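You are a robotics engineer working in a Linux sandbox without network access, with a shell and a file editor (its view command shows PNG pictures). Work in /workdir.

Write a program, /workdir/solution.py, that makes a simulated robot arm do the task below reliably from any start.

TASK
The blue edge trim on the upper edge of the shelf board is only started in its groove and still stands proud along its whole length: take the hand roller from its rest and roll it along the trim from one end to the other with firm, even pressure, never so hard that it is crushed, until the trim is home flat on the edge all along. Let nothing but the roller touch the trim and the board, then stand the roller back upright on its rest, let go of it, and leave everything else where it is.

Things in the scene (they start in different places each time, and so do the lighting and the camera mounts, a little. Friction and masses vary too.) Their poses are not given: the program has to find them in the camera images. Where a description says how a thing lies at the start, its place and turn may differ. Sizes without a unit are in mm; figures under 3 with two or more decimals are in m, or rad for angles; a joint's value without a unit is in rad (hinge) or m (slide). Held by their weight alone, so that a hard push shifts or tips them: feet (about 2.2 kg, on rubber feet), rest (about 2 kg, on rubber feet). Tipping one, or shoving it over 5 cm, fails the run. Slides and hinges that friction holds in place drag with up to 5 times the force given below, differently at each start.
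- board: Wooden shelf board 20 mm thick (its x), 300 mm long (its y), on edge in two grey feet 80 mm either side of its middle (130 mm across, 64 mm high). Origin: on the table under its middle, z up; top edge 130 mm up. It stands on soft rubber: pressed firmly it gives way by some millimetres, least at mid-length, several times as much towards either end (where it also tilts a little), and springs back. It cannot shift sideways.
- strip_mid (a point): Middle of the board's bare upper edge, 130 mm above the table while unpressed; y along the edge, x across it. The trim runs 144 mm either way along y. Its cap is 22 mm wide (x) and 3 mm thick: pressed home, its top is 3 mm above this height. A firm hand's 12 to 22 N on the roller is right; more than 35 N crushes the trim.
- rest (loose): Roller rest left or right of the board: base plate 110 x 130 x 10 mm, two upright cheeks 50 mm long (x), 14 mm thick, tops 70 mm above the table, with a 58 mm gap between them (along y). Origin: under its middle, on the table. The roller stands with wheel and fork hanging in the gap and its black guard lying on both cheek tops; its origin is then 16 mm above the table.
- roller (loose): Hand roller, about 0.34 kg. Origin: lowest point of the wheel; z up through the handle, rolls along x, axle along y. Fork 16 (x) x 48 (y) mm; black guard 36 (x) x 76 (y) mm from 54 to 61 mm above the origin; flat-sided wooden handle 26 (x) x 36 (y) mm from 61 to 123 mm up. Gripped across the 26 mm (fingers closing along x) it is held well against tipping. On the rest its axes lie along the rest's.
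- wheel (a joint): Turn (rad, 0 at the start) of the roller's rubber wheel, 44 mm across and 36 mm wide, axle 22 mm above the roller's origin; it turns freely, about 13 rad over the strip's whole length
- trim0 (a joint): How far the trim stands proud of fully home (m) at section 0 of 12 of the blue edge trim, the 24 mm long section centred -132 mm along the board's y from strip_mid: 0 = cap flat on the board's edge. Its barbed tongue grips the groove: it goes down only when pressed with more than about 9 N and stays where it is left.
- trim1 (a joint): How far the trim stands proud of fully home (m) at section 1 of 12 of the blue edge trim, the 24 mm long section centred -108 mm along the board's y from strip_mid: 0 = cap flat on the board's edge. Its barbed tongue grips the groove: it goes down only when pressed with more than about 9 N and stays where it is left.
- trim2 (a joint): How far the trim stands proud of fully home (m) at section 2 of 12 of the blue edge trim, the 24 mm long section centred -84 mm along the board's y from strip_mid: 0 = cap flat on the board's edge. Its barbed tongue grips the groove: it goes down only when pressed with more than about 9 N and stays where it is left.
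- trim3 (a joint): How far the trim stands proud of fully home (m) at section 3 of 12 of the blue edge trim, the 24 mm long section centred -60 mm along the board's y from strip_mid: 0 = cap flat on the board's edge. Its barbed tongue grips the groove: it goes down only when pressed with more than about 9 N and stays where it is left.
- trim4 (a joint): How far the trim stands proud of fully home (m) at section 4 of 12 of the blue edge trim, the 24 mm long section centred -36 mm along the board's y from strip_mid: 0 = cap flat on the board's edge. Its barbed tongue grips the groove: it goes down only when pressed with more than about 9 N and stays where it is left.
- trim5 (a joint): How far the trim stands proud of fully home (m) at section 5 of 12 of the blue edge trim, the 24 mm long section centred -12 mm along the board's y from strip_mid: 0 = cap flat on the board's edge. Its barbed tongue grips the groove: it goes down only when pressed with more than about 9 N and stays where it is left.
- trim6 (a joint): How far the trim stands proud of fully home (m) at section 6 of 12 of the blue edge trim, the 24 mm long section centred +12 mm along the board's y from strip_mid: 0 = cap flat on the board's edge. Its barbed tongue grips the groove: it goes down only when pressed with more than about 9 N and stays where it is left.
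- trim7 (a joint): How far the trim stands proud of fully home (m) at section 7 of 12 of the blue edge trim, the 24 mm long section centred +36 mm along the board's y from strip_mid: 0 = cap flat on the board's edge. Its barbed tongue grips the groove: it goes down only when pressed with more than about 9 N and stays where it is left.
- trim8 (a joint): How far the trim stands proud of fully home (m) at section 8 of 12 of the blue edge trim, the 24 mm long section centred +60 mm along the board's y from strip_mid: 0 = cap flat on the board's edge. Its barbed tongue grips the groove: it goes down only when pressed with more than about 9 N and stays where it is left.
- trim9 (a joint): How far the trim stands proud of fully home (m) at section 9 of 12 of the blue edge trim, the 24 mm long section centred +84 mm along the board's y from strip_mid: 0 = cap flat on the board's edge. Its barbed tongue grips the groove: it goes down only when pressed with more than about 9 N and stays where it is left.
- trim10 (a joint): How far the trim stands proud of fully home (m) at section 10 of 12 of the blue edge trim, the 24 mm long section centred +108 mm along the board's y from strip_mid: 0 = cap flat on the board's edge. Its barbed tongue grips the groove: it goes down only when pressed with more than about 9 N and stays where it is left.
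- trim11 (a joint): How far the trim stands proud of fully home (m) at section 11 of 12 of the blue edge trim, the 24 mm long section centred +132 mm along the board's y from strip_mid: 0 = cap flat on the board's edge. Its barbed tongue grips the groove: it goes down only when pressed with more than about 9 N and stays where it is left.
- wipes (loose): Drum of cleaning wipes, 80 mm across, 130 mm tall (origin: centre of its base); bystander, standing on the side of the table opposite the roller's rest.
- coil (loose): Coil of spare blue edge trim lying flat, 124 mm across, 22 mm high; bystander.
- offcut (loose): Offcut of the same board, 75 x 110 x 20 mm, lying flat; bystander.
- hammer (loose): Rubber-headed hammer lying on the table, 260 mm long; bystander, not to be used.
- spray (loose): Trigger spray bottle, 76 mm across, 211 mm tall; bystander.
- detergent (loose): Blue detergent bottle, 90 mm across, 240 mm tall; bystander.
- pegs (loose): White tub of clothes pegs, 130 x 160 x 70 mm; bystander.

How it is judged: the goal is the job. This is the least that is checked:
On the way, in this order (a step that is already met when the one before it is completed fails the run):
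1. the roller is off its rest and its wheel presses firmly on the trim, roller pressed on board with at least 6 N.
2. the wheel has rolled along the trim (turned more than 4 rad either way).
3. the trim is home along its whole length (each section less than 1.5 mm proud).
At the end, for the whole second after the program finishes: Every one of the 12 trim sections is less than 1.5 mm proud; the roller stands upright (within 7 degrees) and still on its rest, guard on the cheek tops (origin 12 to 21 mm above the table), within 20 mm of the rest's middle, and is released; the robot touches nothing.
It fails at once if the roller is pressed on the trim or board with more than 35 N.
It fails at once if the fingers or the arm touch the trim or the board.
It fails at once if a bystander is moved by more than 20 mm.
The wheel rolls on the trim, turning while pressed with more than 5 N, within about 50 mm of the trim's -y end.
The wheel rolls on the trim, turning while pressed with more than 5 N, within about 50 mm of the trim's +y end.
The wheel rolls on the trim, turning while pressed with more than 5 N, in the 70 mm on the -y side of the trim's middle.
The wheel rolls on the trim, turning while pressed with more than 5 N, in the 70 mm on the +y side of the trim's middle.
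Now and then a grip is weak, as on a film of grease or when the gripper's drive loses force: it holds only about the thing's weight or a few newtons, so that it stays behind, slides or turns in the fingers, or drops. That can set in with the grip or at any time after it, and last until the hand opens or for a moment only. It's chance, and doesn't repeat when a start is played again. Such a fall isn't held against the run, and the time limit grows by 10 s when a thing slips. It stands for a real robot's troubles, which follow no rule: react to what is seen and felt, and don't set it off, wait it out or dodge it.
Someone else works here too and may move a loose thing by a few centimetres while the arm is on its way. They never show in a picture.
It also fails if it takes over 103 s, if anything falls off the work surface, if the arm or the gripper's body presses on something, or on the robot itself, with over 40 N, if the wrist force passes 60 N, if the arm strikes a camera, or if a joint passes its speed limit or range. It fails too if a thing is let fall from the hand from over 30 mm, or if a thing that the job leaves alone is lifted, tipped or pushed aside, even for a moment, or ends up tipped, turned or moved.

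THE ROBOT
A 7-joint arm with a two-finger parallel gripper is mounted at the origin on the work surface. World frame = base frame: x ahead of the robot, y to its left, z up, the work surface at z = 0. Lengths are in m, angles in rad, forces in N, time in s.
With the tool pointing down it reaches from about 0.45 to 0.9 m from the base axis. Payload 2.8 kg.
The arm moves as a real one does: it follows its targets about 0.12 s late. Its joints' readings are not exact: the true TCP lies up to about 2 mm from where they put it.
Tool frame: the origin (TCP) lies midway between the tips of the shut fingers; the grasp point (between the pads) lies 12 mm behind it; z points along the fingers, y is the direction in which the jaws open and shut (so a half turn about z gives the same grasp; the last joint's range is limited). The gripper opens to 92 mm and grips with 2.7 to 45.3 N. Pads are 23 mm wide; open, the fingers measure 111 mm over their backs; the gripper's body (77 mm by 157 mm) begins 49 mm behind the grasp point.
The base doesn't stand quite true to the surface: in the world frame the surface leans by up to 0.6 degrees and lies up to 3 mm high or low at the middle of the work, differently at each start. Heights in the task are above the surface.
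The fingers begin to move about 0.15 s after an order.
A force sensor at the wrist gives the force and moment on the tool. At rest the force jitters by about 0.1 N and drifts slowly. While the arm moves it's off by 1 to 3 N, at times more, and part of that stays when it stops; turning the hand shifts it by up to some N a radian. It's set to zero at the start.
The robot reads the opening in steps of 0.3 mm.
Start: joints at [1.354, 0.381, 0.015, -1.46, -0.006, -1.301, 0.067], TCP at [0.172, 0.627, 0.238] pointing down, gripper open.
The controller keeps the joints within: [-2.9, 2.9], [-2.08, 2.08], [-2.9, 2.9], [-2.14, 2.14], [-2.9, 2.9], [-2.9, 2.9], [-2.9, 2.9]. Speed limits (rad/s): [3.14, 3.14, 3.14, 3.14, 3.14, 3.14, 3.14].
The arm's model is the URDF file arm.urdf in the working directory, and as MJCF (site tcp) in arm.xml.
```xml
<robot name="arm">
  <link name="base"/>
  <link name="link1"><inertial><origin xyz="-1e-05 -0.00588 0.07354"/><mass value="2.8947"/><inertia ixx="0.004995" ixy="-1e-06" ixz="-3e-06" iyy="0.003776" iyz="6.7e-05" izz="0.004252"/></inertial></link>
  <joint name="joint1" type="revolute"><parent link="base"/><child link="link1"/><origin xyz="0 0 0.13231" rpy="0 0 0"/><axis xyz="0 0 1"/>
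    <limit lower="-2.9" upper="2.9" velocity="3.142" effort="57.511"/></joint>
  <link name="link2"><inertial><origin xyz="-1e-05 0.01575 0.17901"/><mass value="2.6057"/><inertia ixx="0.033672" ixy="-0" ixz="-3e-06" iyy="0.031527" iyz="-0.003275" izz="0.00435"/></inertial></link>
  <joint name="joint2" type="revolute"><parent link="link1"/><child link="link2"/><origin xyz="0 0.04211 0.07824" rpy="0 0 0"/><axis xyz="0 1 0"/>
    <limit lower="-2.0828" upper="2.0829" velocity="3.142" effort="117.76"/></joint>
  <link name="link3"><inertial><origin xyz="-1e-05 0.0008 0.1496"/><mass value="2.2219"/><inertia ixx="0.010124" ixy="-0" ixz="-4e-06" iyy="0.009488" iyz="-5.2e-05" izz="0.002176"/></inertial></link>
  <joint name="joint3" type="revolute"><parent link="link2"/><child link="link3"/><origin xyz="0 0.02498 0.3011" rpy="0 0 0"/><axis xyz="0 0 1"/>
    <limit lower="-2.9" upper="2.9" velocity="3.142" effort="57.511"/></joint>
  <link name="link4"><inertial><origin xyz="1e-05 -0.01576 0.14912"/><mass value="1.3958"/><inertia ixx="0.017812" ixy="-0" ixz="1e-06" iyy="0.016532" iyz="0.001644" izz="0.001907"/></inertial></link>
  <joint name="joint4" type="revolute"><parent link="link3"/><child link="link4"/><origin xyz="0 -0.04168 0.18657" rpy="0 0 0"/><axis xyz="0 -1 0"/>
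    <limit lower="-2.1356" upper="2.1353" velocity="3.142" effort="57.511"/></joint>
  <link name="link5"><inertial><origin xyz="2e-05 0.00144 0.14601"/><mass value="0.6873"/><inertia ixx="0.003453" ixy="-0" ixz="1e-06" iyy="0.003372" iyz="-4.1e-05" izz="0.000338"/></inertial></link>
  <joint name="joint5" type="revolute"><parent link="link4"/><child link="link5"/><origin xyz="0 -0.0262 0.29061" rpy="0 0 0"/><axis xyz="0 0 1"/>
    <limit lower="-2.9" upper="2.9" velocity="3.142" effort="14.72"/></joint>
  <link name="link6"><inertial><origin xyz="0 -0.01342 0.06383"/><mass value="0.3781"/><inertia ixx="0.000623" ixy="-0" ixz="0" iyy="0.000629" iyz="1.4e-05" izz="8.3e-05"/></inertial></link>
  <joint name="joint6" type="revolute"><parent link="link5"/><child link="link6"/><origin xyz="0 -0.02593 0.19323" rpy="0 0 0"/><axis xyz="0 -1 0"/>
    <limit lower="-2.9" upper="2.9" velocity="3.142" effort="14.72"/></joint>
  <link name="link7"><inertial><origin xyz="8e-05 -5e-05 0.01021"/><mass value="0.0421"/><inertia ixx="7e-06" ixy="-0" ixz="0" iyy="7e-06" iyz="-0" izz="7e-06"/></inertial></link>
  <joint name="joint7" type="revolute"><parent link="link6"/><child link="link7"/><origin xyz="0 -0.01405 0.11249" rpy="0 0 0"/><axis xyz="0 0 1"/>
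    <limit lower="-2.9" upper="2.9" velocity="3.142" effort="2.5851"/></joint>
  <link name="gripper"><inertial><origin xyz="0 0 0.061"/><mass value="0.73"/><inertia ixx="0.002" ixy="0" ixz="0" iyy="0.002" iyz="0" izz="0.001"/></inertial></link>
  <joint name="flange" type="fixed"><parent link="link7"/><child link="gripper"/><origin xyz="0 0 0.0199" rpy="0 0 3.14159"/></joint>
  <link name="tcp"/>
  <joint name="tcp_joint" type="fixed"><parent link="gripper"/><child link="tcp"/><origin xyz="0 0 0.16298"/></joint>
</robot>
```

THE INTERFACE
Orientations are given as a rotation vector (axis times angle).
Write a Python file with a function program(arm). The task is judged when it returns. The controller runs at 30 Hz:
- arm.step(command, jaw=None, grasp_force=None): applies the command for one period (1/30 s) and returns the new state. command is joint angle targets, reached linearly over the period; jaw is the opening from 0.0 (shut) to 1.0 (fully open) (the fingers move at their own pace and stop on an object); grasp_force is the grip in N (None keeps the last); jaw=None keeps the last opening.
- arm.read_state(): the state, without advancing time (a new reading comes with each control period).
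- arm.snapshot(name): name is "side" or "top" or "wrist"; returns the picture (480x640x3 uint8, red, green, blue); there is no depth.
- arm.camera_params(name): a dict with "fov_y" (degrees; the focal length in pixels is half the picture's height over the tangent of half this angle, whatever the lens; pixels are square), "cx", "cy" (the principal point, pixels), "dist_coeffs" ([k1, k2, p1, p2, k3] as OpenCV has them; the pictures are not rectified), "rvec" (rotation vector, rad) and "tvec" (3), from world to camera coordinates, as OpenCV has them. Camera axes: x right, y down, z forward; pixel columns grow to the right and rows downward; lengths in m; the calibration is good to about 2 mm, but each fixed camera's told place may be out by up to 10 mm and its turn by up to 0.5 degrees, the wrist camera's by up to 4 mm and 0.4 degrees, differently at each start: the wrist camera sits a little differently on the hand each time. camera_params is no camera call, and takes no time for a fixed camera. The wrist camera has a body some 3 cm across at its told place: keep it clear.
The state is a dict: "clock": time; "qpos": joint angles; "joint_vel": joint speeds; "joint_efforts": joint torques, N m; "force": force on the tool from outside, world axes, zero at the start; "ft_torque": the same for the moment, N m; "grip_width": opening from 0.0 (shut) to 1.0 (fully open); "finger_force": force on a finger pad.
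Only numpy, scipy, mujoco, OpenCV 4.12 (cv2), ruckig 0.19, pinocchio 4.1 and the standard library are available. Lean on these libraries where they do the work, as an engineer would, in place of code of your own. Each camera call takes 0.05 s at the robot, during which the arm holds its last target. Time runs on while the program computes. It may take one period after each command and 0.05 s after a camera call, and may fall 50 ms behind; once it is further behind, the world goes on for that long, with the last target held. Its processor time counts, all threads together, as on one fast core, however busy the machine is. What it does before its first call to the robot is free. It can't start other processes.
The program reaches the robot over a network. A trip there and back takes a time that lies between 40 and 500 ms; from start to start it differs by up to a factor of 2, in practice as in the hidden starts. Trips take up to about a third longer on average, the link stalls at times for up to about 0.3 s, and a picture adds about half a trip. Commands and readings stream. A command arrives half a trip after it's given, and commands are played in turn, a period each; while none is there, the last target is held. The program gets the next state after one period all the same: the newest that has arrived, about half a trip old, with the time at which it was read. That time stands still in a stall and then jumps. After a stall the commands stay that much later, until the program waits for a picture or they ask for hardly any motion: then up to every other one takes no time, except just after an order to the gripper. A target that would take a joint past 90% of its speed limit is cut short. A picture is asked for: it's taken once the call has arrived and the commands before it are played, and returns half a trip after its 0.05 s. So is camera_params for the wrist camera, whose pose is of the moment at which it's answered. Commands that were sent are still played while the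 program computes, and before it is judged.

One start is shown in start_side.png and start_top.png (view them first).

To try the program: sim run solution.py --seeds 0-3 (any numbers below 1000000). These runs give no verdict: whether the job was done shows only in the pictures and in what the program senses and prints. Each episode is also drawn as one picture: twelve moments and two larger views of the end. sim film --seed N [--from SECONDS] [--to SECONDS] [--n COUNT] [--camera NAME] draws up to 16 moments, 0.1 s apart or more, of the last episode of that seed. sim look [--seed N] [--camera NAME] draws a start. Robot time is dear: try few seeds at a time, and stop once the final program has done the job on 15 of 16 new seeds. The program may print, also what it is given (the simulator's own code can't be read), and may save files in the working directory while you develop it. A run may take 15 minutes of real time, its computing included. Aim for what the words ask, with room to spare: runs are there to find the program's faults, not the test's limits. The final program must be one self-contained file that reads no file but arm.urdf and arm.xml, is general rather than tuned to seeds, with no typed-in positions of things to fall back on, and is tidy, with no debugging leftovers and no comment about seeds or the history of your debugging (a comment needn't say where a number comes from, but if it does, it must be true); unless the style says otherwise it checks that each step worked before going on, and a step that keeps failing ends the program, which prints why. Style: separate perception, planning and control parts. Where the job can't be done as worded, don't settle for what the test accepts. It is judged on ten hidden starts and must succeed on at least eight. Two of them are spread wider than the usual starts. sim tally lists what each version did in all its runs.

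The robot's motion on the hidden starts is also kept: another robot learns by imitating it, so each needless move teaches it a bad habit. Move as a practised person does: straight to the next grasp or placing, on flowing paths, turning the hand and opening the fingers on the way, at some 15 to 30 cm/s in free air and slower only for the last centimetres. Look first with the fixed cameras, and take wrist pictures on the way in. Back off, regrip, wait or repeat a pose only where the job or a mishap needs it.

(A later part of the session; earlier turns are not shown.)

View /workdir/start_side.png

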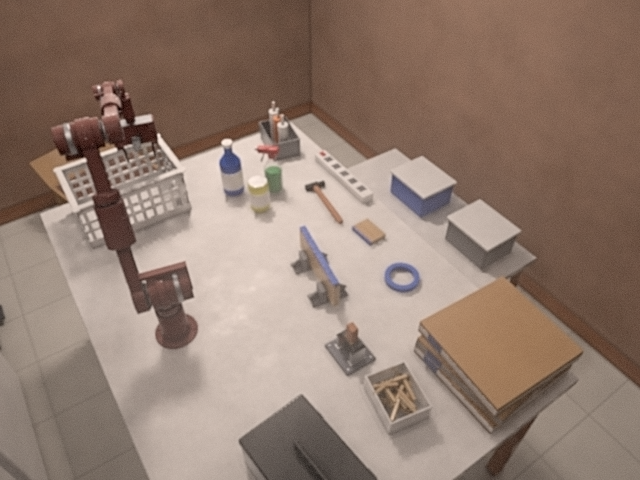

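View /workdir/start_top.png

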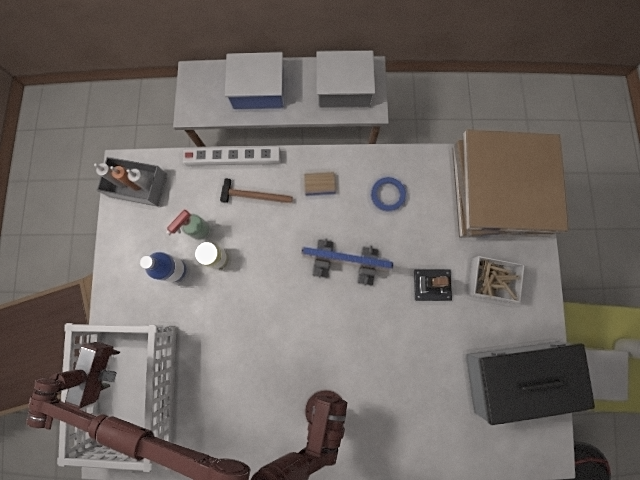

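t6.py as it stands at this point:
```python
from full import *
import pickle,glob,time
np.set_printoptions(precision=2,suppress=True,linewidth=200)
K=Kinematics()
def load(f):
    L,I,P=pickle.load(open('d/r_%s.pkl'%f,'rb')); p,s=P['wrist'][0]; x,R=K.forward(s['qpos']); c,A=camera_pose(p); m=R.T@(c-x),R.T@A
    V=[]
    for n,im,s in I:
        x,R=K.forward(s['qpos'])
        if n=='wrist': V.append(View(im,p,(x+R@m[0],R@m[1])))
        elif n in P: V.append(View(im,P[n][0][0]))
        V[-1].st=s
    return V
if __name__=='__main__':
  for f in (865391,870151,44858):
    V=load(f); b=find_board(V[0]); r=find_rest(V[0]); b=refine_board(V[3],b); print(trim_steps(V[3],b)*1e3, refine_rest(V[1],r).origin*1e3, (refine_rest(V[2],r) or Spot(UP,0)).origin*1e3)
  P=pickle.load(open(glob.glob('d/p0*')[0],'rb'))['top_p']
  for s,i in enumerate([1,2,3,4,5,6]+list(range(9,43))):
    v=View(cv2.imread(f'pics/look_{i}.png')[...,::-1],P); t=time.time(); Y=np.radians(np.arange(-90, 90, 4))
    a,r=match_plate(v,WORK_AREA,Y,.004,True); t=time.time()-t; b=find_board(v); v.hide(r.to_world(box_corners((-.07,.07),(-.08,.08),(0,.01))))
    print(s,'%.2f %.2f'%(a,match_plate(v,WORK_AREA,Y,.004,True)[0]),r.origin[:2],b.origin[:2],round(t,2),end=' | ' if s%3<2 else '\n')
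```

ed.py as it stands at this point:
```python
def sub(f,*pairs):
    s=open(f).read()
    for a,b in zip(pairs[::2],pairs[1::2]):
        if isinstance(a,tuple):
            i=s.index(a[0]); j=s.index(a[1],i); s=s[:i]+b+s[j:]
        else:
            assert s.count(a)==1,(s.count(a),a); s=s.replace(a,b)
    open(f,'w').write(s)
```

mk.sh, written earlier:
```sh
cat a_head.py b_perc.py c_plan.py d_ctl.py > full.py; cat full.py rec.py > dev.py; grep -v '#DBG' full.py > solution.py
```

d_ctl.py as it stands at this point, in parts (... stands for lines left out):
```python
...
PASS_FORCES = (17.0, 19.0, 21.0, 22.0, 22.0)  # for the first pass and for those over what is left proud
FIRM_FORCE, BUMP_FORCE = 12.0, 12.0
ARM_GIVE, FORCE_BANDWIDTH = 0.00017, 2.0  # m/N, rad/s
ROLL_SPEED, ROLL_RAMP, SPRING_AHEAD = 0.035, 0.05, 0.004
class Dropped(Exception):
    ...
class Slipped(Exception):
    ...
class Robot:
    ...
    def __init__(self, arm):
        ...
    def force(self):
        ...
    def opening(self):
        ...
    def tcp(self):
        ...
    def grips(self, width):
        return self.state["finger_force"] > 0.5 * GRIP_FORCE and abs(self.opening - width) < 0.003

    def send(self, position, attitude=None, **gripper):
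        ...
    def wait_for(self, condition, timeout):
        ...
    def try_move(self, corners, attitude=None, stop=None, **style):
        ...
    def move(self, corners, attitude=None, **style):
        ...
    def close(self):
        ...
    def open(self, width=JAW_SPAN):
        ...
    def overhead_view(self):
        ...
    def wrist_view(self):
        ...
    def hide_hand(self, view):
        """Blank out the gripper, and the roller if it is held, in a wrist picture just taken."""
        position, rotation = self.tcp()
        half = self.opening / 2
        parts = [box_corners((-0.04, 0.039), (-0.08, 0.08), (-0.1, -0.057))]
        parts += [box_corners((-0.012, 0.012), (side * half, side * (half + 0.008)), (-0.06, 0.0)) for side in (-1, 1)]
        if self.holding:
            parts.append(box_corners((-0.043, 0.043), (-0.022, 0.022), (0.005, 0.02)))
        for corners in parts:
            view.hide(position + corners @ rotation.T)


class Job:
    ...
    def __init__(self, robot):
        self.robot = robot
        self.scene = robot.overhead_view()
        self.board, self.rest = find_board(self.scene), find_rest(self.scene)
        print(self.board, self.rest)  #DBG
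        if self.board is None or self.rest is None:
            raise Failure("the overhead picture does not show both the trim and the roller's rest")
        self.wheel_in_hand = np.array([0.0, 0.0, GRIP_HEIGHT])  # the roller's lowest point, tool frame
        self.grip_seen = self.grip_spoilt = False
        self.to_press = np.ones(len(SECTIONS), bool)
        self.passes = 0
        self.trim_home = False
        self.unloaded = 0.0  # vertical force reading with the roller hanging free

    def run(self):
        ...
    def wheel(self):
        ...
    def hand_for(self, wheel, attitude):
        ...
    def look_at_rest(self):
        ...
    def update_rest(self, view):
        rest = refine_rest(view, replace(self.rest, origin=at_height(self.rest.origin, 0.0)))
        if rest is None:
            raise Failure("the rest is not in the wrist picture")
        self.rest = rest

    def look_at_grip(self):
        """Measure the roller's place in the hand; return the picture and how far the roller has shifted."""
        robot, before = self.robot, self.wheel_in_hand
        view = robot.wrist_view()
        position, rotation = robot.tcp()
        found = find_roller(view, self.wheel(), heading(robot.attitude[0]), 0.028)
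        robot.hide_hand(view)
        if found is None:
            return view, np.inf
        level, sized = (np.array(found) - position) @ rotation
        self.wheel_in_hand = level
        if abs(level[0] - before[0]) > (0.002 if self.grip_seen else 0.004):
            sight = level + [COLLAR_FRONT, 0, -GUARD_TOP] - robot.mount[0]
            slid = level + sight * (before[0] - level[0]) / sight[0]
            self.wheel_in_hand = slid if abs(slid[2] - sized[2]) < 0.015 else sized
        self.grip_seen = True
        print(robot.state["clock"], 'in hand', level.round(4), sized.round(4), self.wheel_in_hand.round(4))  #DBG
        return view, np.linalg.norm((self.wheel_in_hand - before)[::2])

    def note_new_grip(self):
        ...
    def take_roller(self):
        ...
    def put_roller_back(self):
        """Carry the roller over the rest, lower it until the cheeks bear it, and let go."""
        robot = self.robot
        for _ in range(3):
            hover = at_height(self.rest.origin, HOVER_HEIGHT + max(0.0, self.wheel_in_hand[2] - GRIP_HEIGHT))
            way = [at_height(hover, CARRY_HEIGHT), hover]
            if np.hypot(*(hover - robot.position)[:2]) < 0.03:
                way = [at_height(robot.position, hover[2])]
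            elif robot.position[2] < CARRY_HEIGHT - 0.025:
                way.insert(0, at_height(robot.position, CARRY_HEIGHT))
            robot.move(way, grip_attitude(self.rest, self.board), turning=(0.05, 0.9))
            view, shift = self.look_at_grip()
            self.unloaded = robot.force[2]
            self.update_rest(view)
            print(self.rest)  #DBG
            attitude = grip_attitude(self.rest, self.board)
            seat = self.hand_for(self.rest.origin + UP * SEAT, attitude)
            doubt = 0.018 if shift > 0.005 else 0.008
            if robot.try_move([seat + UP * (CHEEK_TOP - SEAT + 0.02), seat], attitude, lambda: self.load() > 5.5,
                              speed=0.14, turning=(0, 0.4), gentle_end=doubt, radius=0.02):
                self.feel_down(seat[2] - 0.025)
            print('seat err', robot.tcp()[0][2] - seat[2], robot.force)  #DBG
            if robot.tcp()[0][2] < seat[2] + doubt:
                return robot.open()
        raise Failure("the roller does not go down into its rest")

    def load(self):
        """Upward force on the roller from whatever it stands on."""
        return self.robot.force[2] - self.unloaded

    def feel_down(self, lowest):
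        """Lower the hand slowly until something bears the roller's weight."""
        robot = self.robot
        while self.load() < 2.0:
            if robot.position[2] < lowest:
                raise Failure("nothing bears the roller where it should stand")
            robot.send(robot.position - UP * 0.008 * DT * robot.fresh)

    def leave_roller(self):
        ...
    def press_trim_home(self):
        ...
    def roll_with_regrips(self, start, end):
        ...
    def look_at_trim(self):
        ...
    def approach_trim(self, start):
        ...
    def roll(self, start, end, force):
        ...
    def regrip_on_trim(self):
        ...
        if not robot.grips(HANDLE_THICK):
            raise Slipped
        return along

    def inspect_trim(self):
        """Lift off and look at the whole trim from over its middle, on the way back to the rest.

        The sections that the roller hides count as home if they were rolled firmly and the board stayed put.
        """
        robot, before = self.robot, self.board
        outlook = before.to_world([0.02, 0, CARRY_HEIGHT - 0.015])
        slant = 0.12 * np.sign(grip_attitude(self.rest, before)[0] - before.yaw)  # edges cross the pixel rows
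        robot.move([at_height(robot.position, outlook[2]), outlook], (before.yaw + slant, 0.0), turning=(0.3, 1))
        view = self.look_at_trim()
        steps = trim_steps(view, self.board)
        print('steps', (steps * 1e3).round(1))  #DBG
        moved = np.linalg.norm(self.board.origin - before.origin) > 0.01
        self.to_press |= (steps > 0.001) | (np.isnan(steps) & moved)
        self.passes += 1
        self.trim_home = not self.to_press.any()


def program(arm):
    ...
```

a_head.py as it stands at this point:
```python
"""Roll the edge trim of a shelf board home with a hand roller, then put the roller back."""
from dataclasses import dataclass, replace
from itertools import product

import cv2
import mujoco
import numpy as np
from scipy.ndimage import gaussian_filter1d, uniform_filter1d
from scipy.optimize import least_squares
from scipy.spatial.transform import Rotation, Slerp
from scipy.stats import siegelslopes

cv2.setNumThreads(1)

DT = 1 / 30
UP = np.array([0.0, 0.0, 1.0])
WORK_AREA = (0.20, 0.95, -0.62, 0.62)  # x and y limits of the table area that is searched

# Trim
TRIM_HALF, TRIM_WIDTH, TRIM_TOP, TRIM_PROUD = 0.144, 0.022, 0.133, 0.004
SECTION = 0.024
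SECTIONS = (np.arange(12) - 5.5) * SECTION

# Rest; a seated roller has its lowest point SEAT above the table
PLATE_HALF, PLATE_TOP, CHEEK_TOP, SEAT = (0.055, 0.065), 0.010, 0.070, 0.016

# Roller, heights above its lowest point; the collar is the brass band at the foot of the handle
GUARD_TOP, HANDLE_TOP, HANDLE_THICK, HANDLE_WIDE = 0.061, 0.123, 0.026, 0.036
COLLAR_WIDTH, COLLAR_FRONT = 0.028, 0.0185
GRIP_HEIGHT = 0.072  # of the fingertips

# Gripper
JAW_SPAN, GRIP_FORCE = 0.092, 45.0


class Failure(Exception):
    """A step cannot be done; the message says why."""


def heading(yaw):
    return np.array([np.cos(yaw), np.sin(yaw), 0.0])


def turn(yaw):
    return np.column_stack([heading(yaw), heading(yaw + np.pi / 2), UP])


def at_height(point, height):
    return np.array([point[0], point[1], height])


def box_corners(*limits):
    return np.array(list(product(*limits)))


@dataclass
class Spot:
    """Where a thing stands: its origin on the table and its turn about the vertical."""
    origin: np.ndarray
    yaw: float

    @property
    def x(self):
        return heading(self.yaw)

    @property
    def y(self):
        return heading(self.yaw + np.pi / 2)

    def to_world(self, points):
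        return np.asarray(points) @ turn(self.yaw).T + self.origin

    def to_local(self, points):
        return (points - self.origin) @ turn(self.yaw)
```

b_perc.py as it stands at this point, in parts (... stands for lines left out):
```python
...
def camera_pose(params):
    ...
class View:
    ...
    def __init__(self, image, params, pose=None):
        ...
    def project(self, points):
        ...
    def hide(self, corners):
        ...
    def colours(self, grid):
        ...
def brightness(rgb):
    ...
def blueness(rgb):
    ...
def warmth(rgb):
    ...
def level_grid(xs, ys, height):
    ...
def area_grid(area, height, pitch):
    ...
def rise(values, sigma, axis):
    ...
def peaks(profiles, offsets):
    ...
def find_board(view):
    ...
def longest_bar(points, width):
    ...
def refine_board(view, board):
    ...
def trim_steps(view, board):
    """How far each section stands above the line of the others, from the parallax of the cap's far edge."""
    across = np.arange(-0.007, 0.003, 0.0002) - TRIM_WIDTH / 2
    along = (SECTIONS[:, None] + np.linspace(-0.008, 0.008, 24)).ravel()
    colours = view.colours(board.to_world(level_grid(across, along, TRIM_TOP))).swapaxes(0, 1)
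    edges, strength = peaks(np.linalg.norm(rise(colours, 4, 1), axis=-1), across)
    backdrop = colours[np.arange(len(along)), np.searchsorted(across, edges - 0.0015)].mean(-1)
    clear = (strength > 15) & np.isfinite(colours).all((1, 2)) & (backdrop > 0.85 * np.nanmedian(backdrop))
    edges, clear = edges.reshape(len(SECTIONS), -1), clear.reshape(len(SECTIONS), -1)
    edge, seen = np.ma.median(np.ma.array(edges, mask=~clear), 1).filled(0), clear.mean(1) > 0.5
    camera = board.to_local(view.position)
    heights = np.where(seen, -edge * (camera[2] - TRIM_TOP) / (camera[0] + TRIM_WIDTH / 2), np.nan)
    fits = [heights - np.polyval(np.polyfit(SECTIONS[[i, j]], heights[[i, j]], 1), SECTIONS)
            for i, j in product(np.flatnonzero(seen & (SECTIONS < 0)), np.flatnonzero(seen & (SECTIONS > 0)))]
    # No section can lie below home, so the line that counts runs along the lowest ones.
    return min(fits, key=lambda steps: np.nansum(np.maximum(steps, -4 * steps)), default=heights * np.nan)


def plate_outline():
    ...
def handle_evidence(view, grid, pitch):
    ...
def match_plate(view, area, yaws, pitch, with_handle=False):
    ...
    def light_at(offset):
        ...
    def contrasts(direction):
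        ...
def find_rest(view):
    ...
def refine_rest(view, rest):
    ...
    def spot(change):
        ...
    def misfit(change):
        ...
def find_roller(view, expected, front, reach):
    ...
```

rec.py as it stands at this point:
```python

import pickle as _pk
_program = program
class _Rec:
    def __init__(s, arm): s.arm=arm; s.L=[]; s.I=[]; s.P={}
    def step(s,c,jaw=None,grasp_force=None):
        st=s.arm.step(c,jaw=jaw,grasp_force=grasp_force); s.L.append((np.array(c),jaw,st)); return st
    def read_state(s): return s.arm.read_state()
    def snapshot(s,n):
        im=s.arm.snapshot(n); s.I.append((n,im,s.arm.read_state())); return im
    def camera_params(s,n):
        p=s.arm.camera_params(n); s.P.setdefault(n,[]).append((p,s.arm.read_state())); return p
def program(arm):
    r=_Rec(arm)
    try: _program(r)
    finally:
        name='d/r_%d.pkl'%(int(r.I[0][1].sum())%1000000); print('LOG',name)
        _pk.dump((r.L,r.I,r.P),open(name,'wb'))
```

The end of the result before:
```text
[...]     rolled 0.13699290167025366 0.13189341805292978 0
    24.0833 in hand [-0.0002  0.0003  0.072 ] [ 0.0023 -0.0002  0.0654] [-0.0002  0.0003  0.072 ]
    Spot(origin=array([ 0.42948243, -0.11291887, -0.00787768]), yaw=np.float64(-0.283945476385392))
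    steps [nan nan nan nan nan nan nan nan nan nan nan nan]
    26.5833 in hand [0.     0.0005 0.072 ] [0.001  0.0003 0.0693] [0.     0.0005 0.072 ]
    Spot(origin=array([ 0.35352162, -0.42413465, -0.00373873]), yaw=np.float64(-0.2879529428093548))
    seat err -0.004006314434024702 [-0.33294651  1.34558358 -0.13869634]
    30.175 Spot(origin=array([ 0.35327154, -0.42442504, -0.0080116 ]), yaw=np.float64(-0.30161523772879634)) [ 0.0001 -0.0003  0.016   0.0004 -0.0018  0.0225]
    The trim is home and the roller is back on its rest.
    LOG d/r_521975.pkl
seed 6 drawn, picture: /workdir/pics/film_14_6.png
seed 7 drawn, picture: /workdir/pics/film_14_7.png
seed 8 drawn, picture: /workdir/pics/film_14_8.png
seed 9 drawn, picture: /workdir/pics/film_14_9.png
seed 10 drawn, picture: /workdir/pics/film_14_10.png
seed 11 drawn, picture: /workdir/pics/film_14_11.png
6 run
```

```bash
cd /workdir; cat > t7.py <<'E'
from t6 import *
class FR(Robot):
    def __init__(s,st): s.kinematics=K; s.state=st; s.holding=st['grip_width']<.5
if __name__=='__main__':
  o=[]
  for f in (705119,979486,230733,275003,951760,521975):
    V=load(f); b=find_board(V[0]); v=V[3]; FR(v.st).hide_hand(v); b=refine_board(v,b); print(trim_steps(v,b)*1e3)
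    im=v.image.copy(); im[np.isnan(im[...,0])]=(0,255,0); o.append(im[150:400,:,::-1].astype(np.uint8))
  cv2.imwrite('m.png',cv2.resize(np.vstack([np.hstack(o[k:k+2]) for k in (0,2,4)]),None,fx=1.5,fy=1.5))
E
python3 t7.py
```

View /workdir/m.png

```text
[nan nan nan nan nan nan nan nan nan nan nan nan]
[nan nan nan nan nan nan nan nan nan nan nan nan]
[nan nan nan nan nan nan nan nan nan nan nan nan]
[nan nan nan nan nan nan nan nan nan nan nan nan]
[nan nan nan nan nan nan nan nan nan nan nan nan]
[nan nan nan nan nan nan nan nan nan nan nan nan]
```

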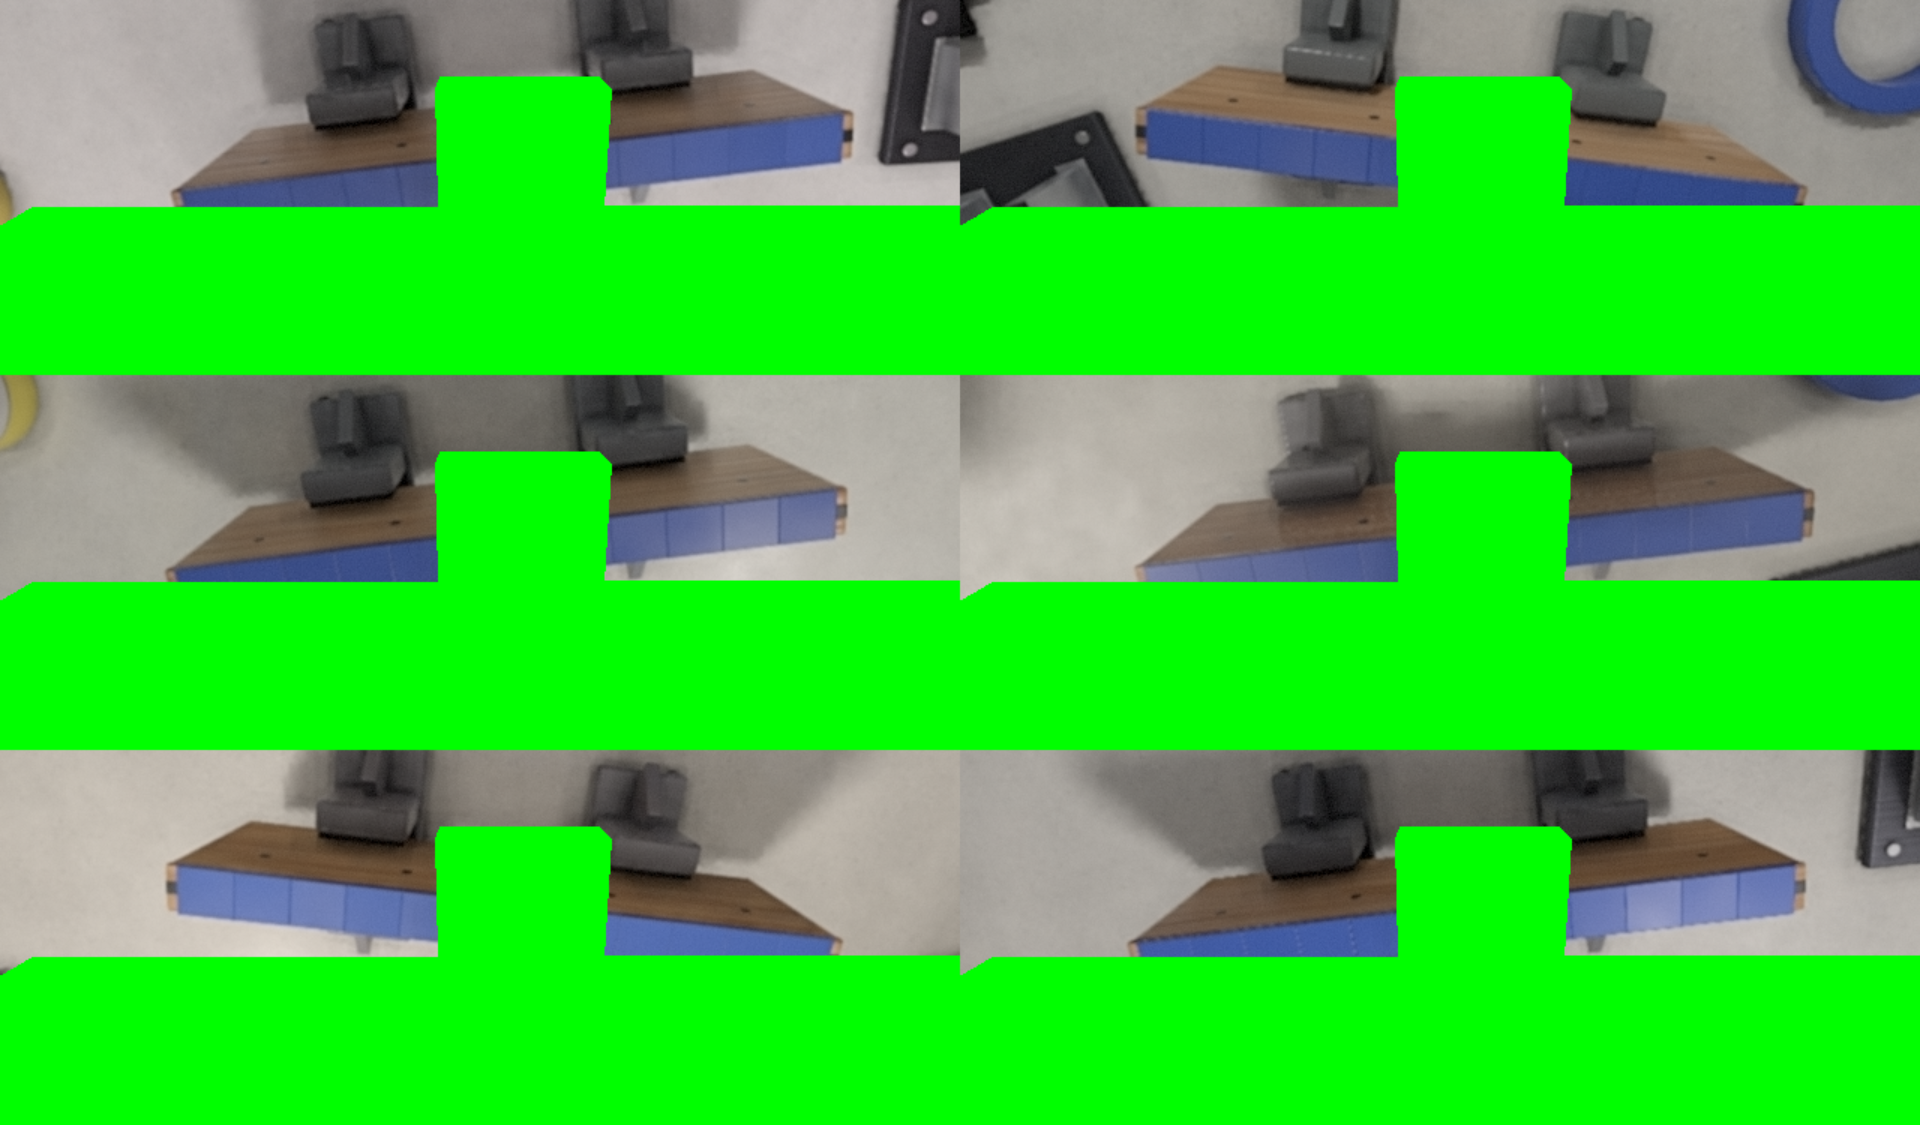

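```bash
cd /workdir; python3 - <<'E'
from ed import sub
sub('d_ctl.py',"(-0.04, 0.039), (-0.08, 0.08), (-0.1, -0.057)","(-0.04, 0.017), (-0.1, 0.1), (-0.1, -0.057)",
"(-0.012, 0.012), (side * half, side * (half + 0.008))","(-0.008, 0.008), (side * half, side * (half + 0.004))",
"(-0.043, 0.043), (-0.022, 0.022), (0.005, 0.02)","(-0.043, 0.043), (-0.022, 0.022), (0.008, 0.02)")
E
sh mk.sh; python3 t7.py; cat > t8.py <<'E'
from t7 import *
for f in (705119,979486,230733,275003,951760,521975):
    V=load(f); r=find_rest(V[0])
    for k in (1,4,5):
        v=V[k]; FR(v.st).hide_hand(v); a=refine_rest(v,r); print(a.origin*1e3,round(a.yaw,3),end=' ')
    print()
E
python3 t8.py; python3 show.py 705119 0 40; python3 t7.py >/dev/null
```

View /workdir/m.png

View /workdir/p.png

```text
[0.28 0.   0.38  nan  nan  nan  nan 0.43  nan 0.   0.25 0.49]
[0.   0.03 0.51 2.93  nan  nan  nan 0.52  nan 1.06 0.   0.2 ]
[-0.    0.14  0.21  0.06   nan   nan   nan  0.     nan -0.    0.45  0.8 ]
[ 0.38  0.    0.34   nan   nan   nan   nan -0.21  0.29  0.    0.2   0.83]
[ 0.34  0.    0.23  1.54   nan   nan   nan -0.06  2.28  0.    0.11  0.33]
[ 0.18 -0.    0.69  0.36   nan   nan   nan -0.26  0.03  0.34 -0.    0.15]
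[ 445.51 -339.25    0.83] -0.14 [ 445.85 -338.81    0.33] -0.145 [ 445.41 -340.13    1.69] -0.139 
[596.52 354.68   1.17] 0.255 [596.95 353.09   2.13] 0.247 [597.03 354.05   1.4 ] 0.254 
[ 387.38 -369.95   -3.71] -0.108 [ 387.41 -370.34   -2.54] -0.105 [ 387.53 -370.01   -3.28] -0.109 
[ 544.93 -304.78   -3.24] 0.329 [ 545.4  -304.65   -4.09] 0.331 [ 544.65 -305.53   -3.64] 0.331 
[469.35 342.56  -4.18] 0.268 [470.32 342.46  -1.99] 0.269 [469.55 342.47  -3.6 ] 0.267 
[ 353.56 -423.85   -7.35] -0.298 [ 353.66 -424.16   -6.43] -0.301 [ 353.36 -424.36   -6.81] -0.301
```

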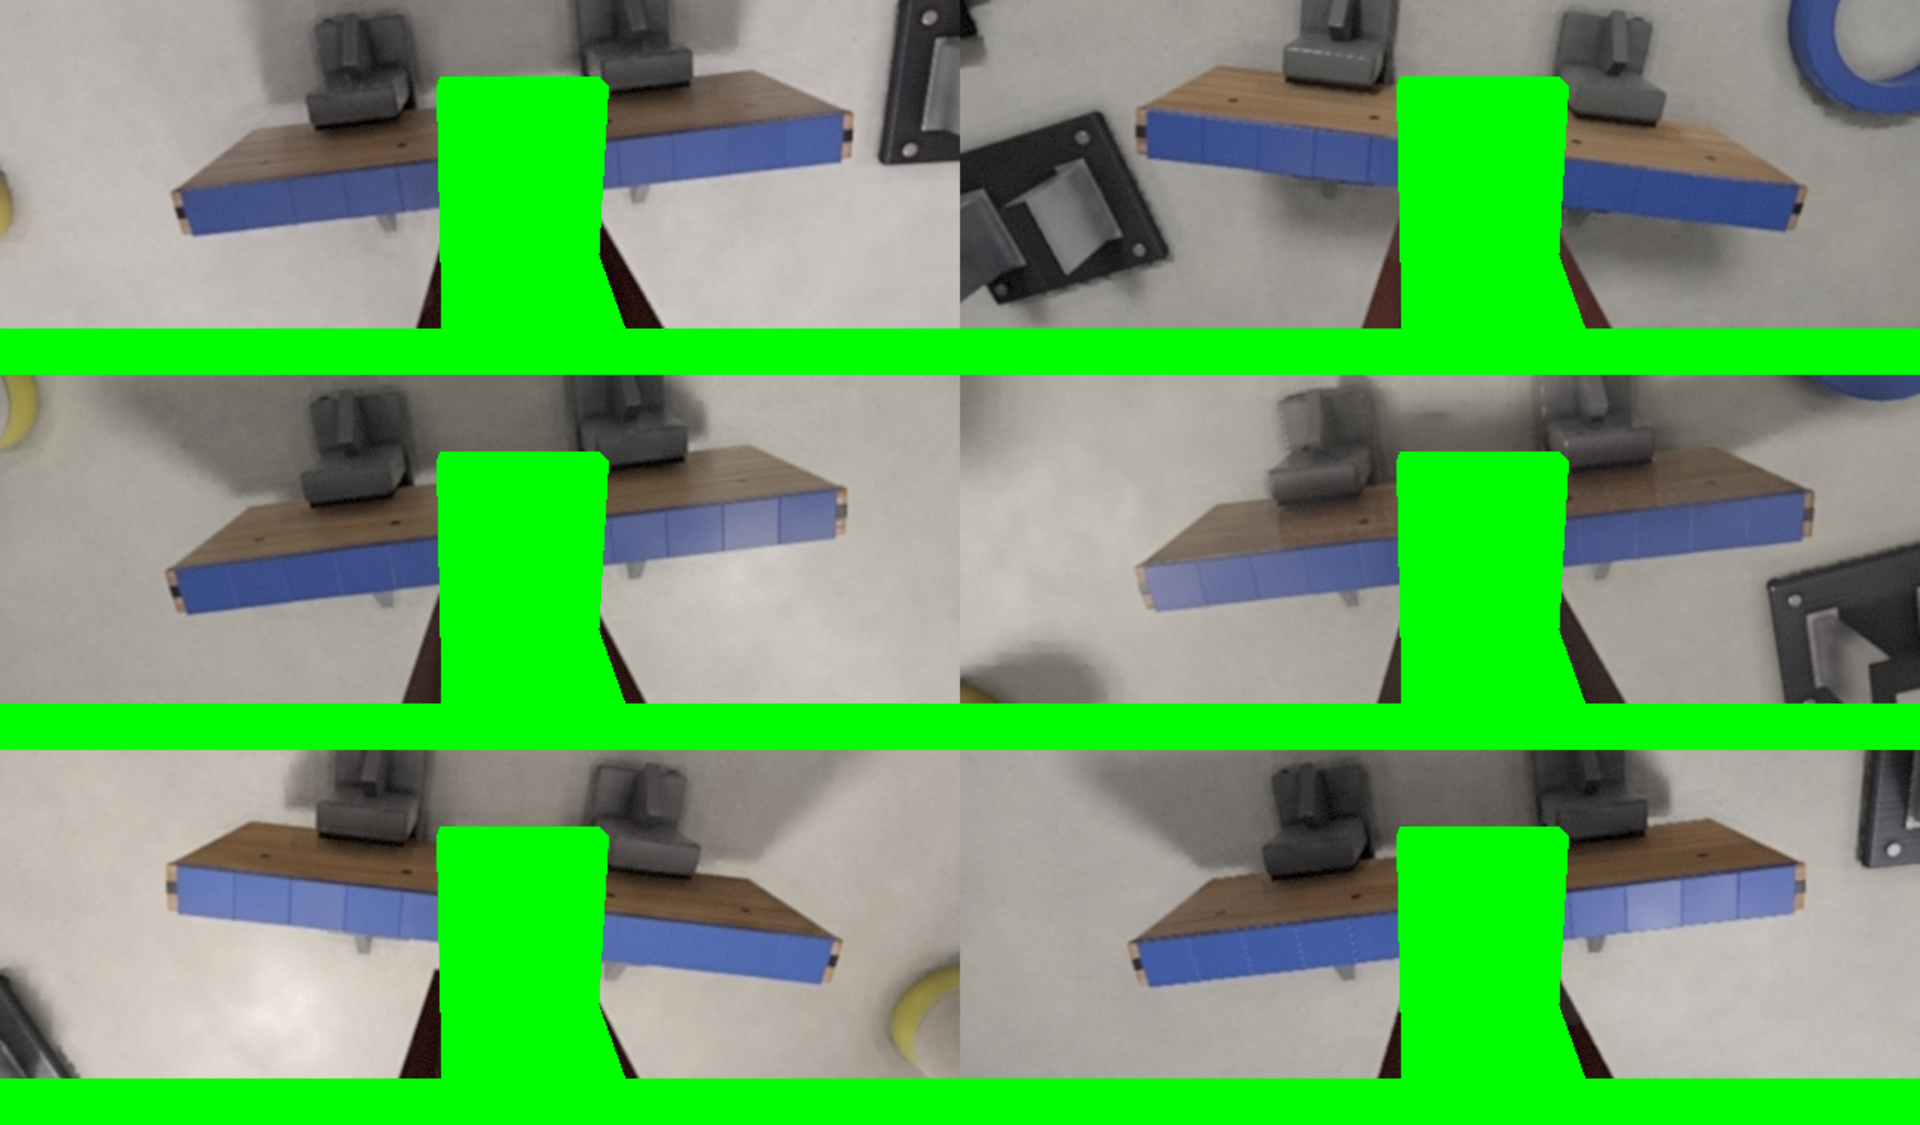

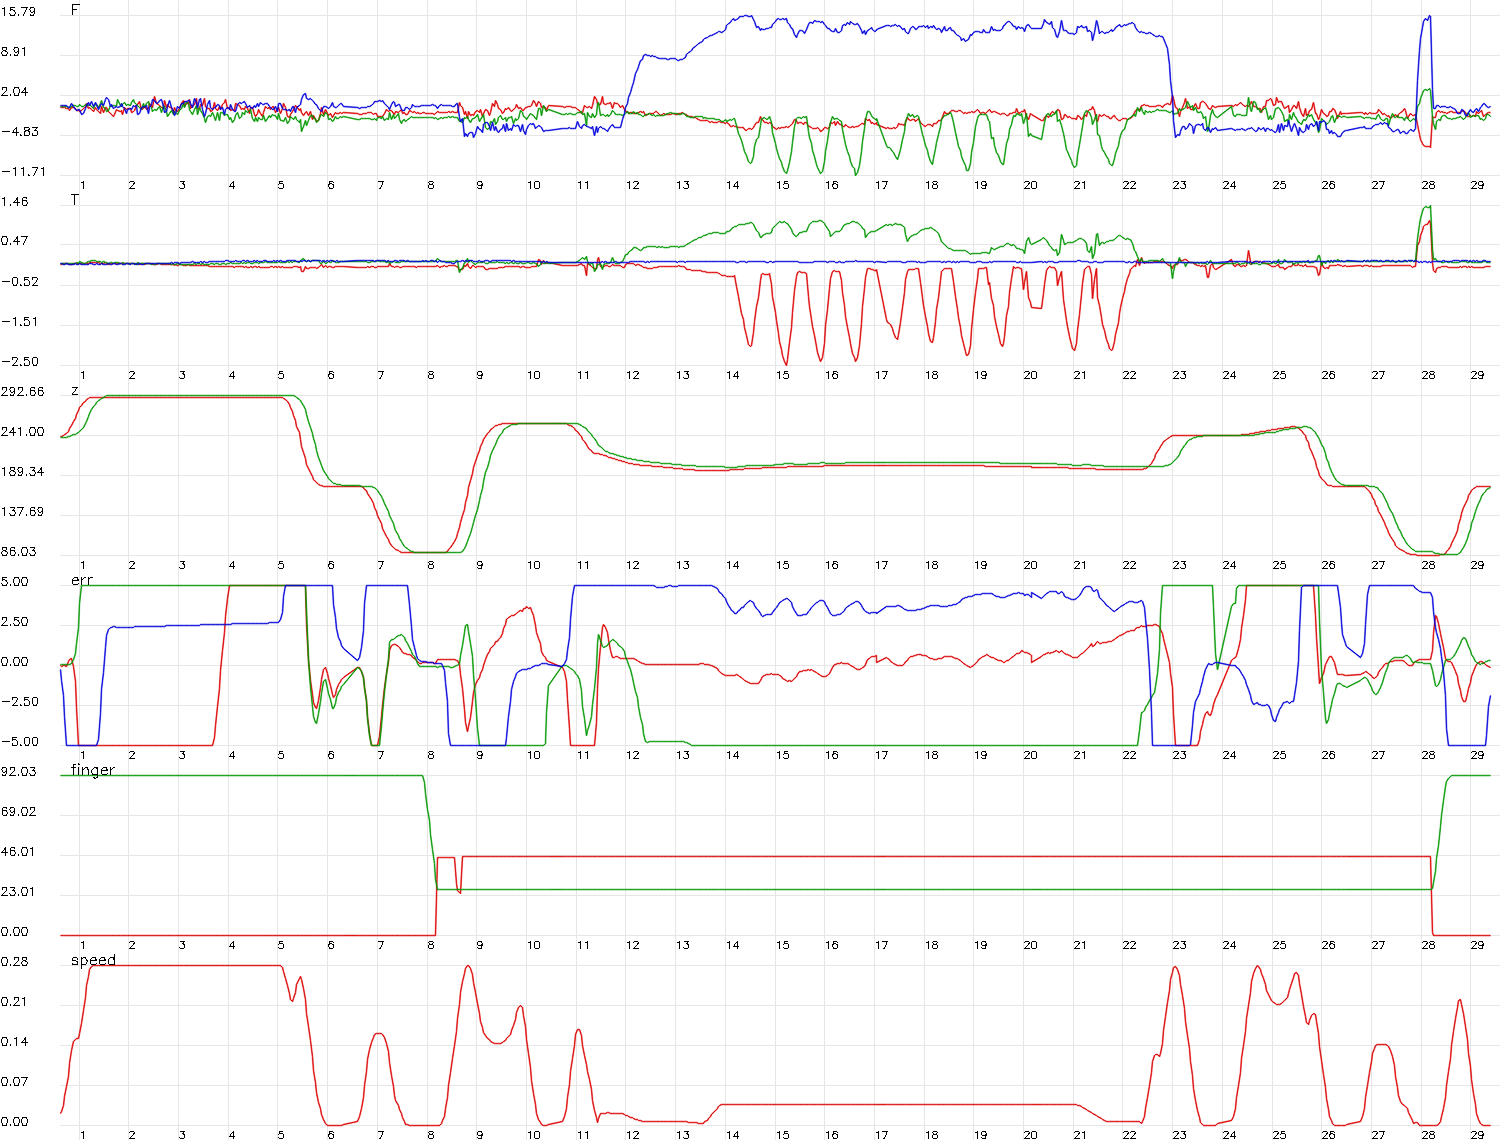

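```bash
cd /workdir; python3 - <<'E'
from ed import sub
sub('a_head.py',"SECTIONS = (np.arange(12) - 5.5) * SECTION\n","SECTIONS = (np.arange(12) - 5.5) * SECTION\nFOOT_PLACE, FOOT_HALF = 0.080, 0.028  # along the board\n","# Trim\n","# Board and trim\n")
sub('b_perc.py',("    backdrop = colours","    edges, clear = edges.re"),
'''    outside, inside = (colours[np.arange(len(along)), np.searchsorted(across[:-1], edges + d)].mean(-1)
                       for d in (-0.0015, 0.0015))
    camera = board.to_local(view.position)
    behind = camera[1] + (along - camera[1]) * camera[2] / (camera[2] - TRIM_TOP)
    clear = (outside - inside > 10) & np.isfinite(colours).all((1, 2))
    clear &= np.abs(np.abs(behind) - FOOT_PLACE) > FOOT_HALF
''',"edges, strength = peaks(np.linalg","edges, _ = peaks(np.linalg",
"    camera = board.to_local(view.position)\n    heights","    heights",
'''"""How far each section stands above the line of the others, from the parallax of the cap's far edge."""''',
'''"""How far each section stands above the line of the others, from the parallax of the cap's far edge.

    NaN where that edge is not seen against the bare table.
    """''')
sub('d_ctl.py','self.state["finger_force"] > 0.5 * GRIP_FORCE','self.state["finger_force"] > GRIP_FORCE / 3',
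"""        self.rest = rest
""","""        if self.robot.holding:  # the grip's height is counted from the rest's height as it was then
            rest.origin[2] = self.rest.origin[2]
        self.rest = rest
""",
("            doubt = ","        raise Failure(\"the roller does not go down"),
'''            sure = shift < 0.002 and not self.grip_changed
            landing = seat + UP * (0.0 if sure else 0.005)
            if robot.try_move([seat + UP * (CHEEK_TOP - SEAT + 0.02), landing], attitude, lambda: self.load() > 5.5,
                              speed=0.14, turning=(0, 0.4), gentle_end=0.008 if sure else 0.02, radius=0.02):
                robot.wait_for(self.is_borne, 0.2 if sure else 0.0)
                self.feel_down(seat[2] - 0.025)
            print('seat err', robot.tcp()[0][2] - seat[2], robot.force)  #DBG
            if robot.tcp()[0][2] < seat[2] + 0.02:
                return robot.open()
''',
"while self.load() < 2.0:","while not self.is_borne():",
"    def feel_down","    def is_borne(self):\n        return self.load() > 2.0\n\n    def feel_down",
"            self.wheel_in_hand = slid if abs(slid[2] - sized[2]) < 0.015 else sized\n","            self.wheel_in_hand = slid if abs(slid[2] - sized[2]) < 0.015 else sized\n            self.grip_changed = True\n",
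"self.grip_seen = self.grip_spoilt = False","self.grip_seen = self.grip_changed = self.grip_spoilt = False",
"The sections that the roller hides count","The sections that cannot be measured count",
"        self.passes += 1\n","        if np.isnan(steps).all():\n            print(\"The trim's edge cannot be measured in this light; going by the rolling force alone.\")\n        self.passes += 1\n")
sub('rec.py',"        st=s.arm.step(c,jaw=jaw,grasp_force=grasp_force);","""        st=s.fault(c,jaw,grasp_force);""","    def read_state","""    t0=None; on=False; used=False
    def fault(s,c,jaw,gf):
        F=globals().get('FAULT'); st=s.arm.read_state(); t=st['clock']
        if F:
            if s.t0 is None and st['finger_force']>30: s.t0=t
            if s.t0 and not s.used and t>s.t0+F[1]:
                s.used=s.on=True; print('FAULT',F,t)
                if F[0]=='drop': jaw=.34
                else: gf=2.7
            elif s.on and F[0]=='drop' and t>s.t0+F[1]+F[2]: jaw=0.; s.on=False
            elif s.on and jaw: s.on=False
        st=s.arm.step(c,jaw=jaw,grasp_force=gf)
        if s.on and F[0]=='grease' and st['finger_force']>.5: st=dict(st,finger_force=45.)
        return st
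    def read_state""","def read_state(s): return s.arm.read_state()","def read_state(s): return dict(s.arm.read_state(),finger_force=45.) if s.on and FAULT[0]=='grease' else s.arm.read_state()")
E
sh mk.sh; python3 t7.py
cat > f.sh <<'E'
(cat dev.py; echo "FAULT=$2") > fault_$1.py; sim run fault_$1.py --seeds $1 | grep -v collar
E
sh f.sh 12 "('grease',3.0)"; sh f.sh 13 "('force',8.0)"; sh f.sh 16 "('drop',1.2,.4)"; sh f.sh 23 "('drop',15.6,.4)"
```

```text
[0.28 0.   0.38  nan  nan  nan  nan  nan  nan 0.   0.25 0.49]
[0.   0.05 0.51  nan  nan  nan  nan  nan  nan  nan 0.   0.2 ]
[-0.    0.14  0.21   nan   nan   nan   nan   nan   nan -0.    0.45  0.8 ]
[0.38 0.   0.34  nan  nan  nan  nan  nan  nan 0.   0.2  0.83]
[ 0.33  0.    0.23   nan   nan   nan   nan -0.01   nan  0.    0.16  0.38]
[ 0.18 -0.    0.69   nan   nan   nan   nan   nan   nan  0.34 -0.    0.15]
seed 12: ran (16.33 s, 0.36 s of it while the program computed)
  peaks (forces smoothed over 0.04 s; joint_speed as a share of its limit): {'wrist_N': 8.22, 'joint_speed': 0.43}
  printed:
    Spot(origin=array([0.61701009, 0.060415  , 0.        ]), yaw=np.float64(-0.20364432919825498)) Spot(origin=array([0.588, 0.356, 0.   ]), yaw=np.float64(-0.3141592653589793))
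    4.0667 Spot(origin=array([ 0.58544122,  0.35484397, -0.00278898]), yaw=np.float64(-0.31404121831459386)) [-0.0031 -0.002   0.016  -0.0032 -0.0004  0.0224]
    8.3917 in hand [-0.001  -0.0009  0.072 ] [ 0.0006 -0.0011  0.068 ] [-0.001  -0.0009  0.072 ]
    Spot(origin=array([ 0.61433313,  0.05730074, -0.00278898]), yaw=np.float64(-0.20192576250170052))
    FAULT ('grease', 3.0) 8.7583
    slip 11.625 0.13962942963164818 0.12757081670820083 12.550099289008891
    12.5583 in hand [-0.0057 -0.0001  0.072 ] [-0.0004 -0.0009  0.0593] [-0.001  -0.0008  0.0608]
    The grip gave way; renewing it with the roller standing on the trim.
    Stopped: the fingers do not open.
    LOG d/r_554163.pkl
seed 12 drawn, picture: /workdir/pics/film_15_12.png
1 run
seed 13: ran (33.19 s, 0.41 s of it while the program computed)
  peaks (forces smoothed over 0.04 s; joint_speed as a share of its limit): {'wrist_N': 21.68, 'joint_speed': 0.38}; upsets: ['feet was moved 32 mm at 7.9 s']
  printed:
    Spot(origin=array([0.46002688, 0.02792558, 0.        ]), yaw=np.float64(-0.1403115613670775)) Spot(origin=array([0.384, 0.348, 0.   ]), yaw=np.float64(-0.3839724354387525))
    3.3667 Spot(origin=array([ 0.37471704,  0.33996489, -0.0016793 ]), yaw=np.float64(-0.4036200764879626)) [-0.0001 -0.001   0.016  -0.0001 -0.0016  0.0138]
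    7.2417 in hand [-0.0018  0.0014  0.072 ] [0.0009 0.0009 0.0654] [-0.0018  0.0014  0.072 ]
    Spot(origin=array([ 0.44942546,  0.02288104, -0.0016793 ]), yaw=np.float64(-0.15041033249798294))
    slip 9.4 None 0.12046604901783935 -0.22341688721676167
    9.8833 in hand [-0.002   0.0015  0.072 ] [0.0006 0.001  0.0654] [-0.002   0.0015  0.072 ]
    The wheel has lost the trim; looking again.
    11.3667 in hand [-0.0018  0.0014  0.072 ] [0.0009 0.0009 0.0654] [-0.0018  0.0014  0.072 ]
    Spot(origin=array([ 0.43303003, -0.00182745, -0.0016793 ]), yaw=np.float64(-0.1444427569138937))
    steps [1.5 1.4 1.2 0.  nan nan nan nan nan nan 0.6 0. ]
    FAULT ('force', 8.0) 13.0
    slip 13.1 0.13679989428928094 0.1367638790373468 4.577068930516846
    The grip gave way; renewing it with the roller standing on the trim.
    rolled 0.1360618464462843 0.13160554100646085 0
    26.3083 in hand [-0.0015  0.0017  0.072 ] [0.0011 0.0013 0.0654] [-0.0015  0.0017  0.072 ]
    Spot(origin=array([ 0.43445952, -0.00524119, -0.0016793 ]), yaw=np.float64(-0.14854751796839974))
    steps [ 0.2  0.   0.2  nan  nan  nan  nan -0.1  nan  0.   0.4  0.8]
    28.7583 in hand [-0.0013  0.0016  0.072 ] [-0.0007  0.0015  0.0706] [-0.0013  0.0016  0.072 ]
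    Spot(origin=array([ 0.37505399,  0.33976023, -0.0016793 ]), yaw=np.float64(-0.40262128882890763))
    seat err 0.0006373410326627194 [ 0.39853009 -0.1934286  -0.33342072]
    31.85 Spot(origin=array([ 0.37505905,  0.33978239, -0.00092569]), yaw=np.float64(-0.40415581375637816)) [0.0001 0.0015 0.016  0.0002 0.001  0.0138]
    The trim is home and the roller is back on its rest.
    LOG d/r_452609.pkl
seed 13 drawn, picture: /workdir/pics/film_16_13.png
1 run
seed 16: ran (13.41 s, 0.36 s of it while the program computed)
  peaks (forces smoothed over 0.04 s; joint_speed as a share of its limit): {'wrist_N': 4.65, 'joint_speed': 0.4}
  printed:
    Spot(origin=array([ 0.45441624, -0.08759284,  0.        ]), yaw=np.float64(-0.100986778174796)) Spot(origin=array([0.332, 0.272, 0.   ]), yaw=np.float64(0.24434609527920614))
    3.575 Spot(origin=array([ 0.33711301,  0.27618497, -0.00060301]), yaw=np.float64(0.27440184154997943)) [0.0026 0.0003 0.016  0.0022 0.0017 0.0223]
    FAULT ('drop', 1.2, 0.4) 6.4417
    The roller left the fingers. 7.2417
    11.9083 Spot(origin=array([ 0.33756696,  0.27550645, -0.00040964]), yaw=np.float64(0.2743425315638218)) None
    Stopped: the roller is not on its rest.
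    LOG d/r_266038.pkl
seed 16 drawn, picture: /workdir/pics/film_17_16.png
1 run
seed 23: ran (33.26 s, 0.6 s of it while the program computed)
  peaks (forces smoothed over 0.04 s; joint_speed as a share of its limit): {'wrist_N': 18.14, 'joint_speed': 0.41}; upsets: ['feet was moved 27 mm at 8.5 s']
  printed:
    Spot(origin=array([0.66082699, 0.02904712, 0.        ]), yaw=np.float64(-0.242987050441893)) Spot(origin=array([0.584, 0.344, 0.   ]), yaw=np.float64(-0.24434609527920614))
    4.2333 Spot(origin=array([5.81182776e-01, 3.51757439e-01, 2.28153693e-04]), yaw=np.float64(-0.23004522992673482)) [-0.0011 -0.0025  0.016  -0.0011 -0.002   0.0181]
    8.7583 in hand [-0.0005 -0.      0.072 ] [-0.0005 -0.      0.072 ] [-0.0005 -0.      0.072 ]
    Spot(origin=array([6.77805811e-01, 5.54803463e-02, 2.28153693e-04]), yaw=np.float64(-0.24196195228111997))
    rolled 0.14009218959768824 0.13578851325191976 0
    FAULT ('drop', 15.6, 0.4) 21.45
    21.9667 in hand [ 0.021  -0.0045  0.0721] [ 0.0105 -0.0031  0.1141] [ 0.0105 -0.0031  0.1141]
    Spot(origin=array([6.79440143e-01, 5.35754097e-02, 2.28153693e-04]), yaw=np.float64(-0.241941413157083))
    steps [ 0.4  0.   0.6  nan  nan  nan  nan -0.   nan  nan  nan  0.9]
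    The roller left the fingers. 22.375
    Spot(origin=array([0.57997683, 0.35325312, 0.01026833]), yaw=np.float64(-0.22598135069426645))
    Stopped: nothing bears the roller where it should stand.
    LOG d/r_889592.pkl
seed 23 drawn, picture: /workdir/pics/film_18_23.png
1 run
```

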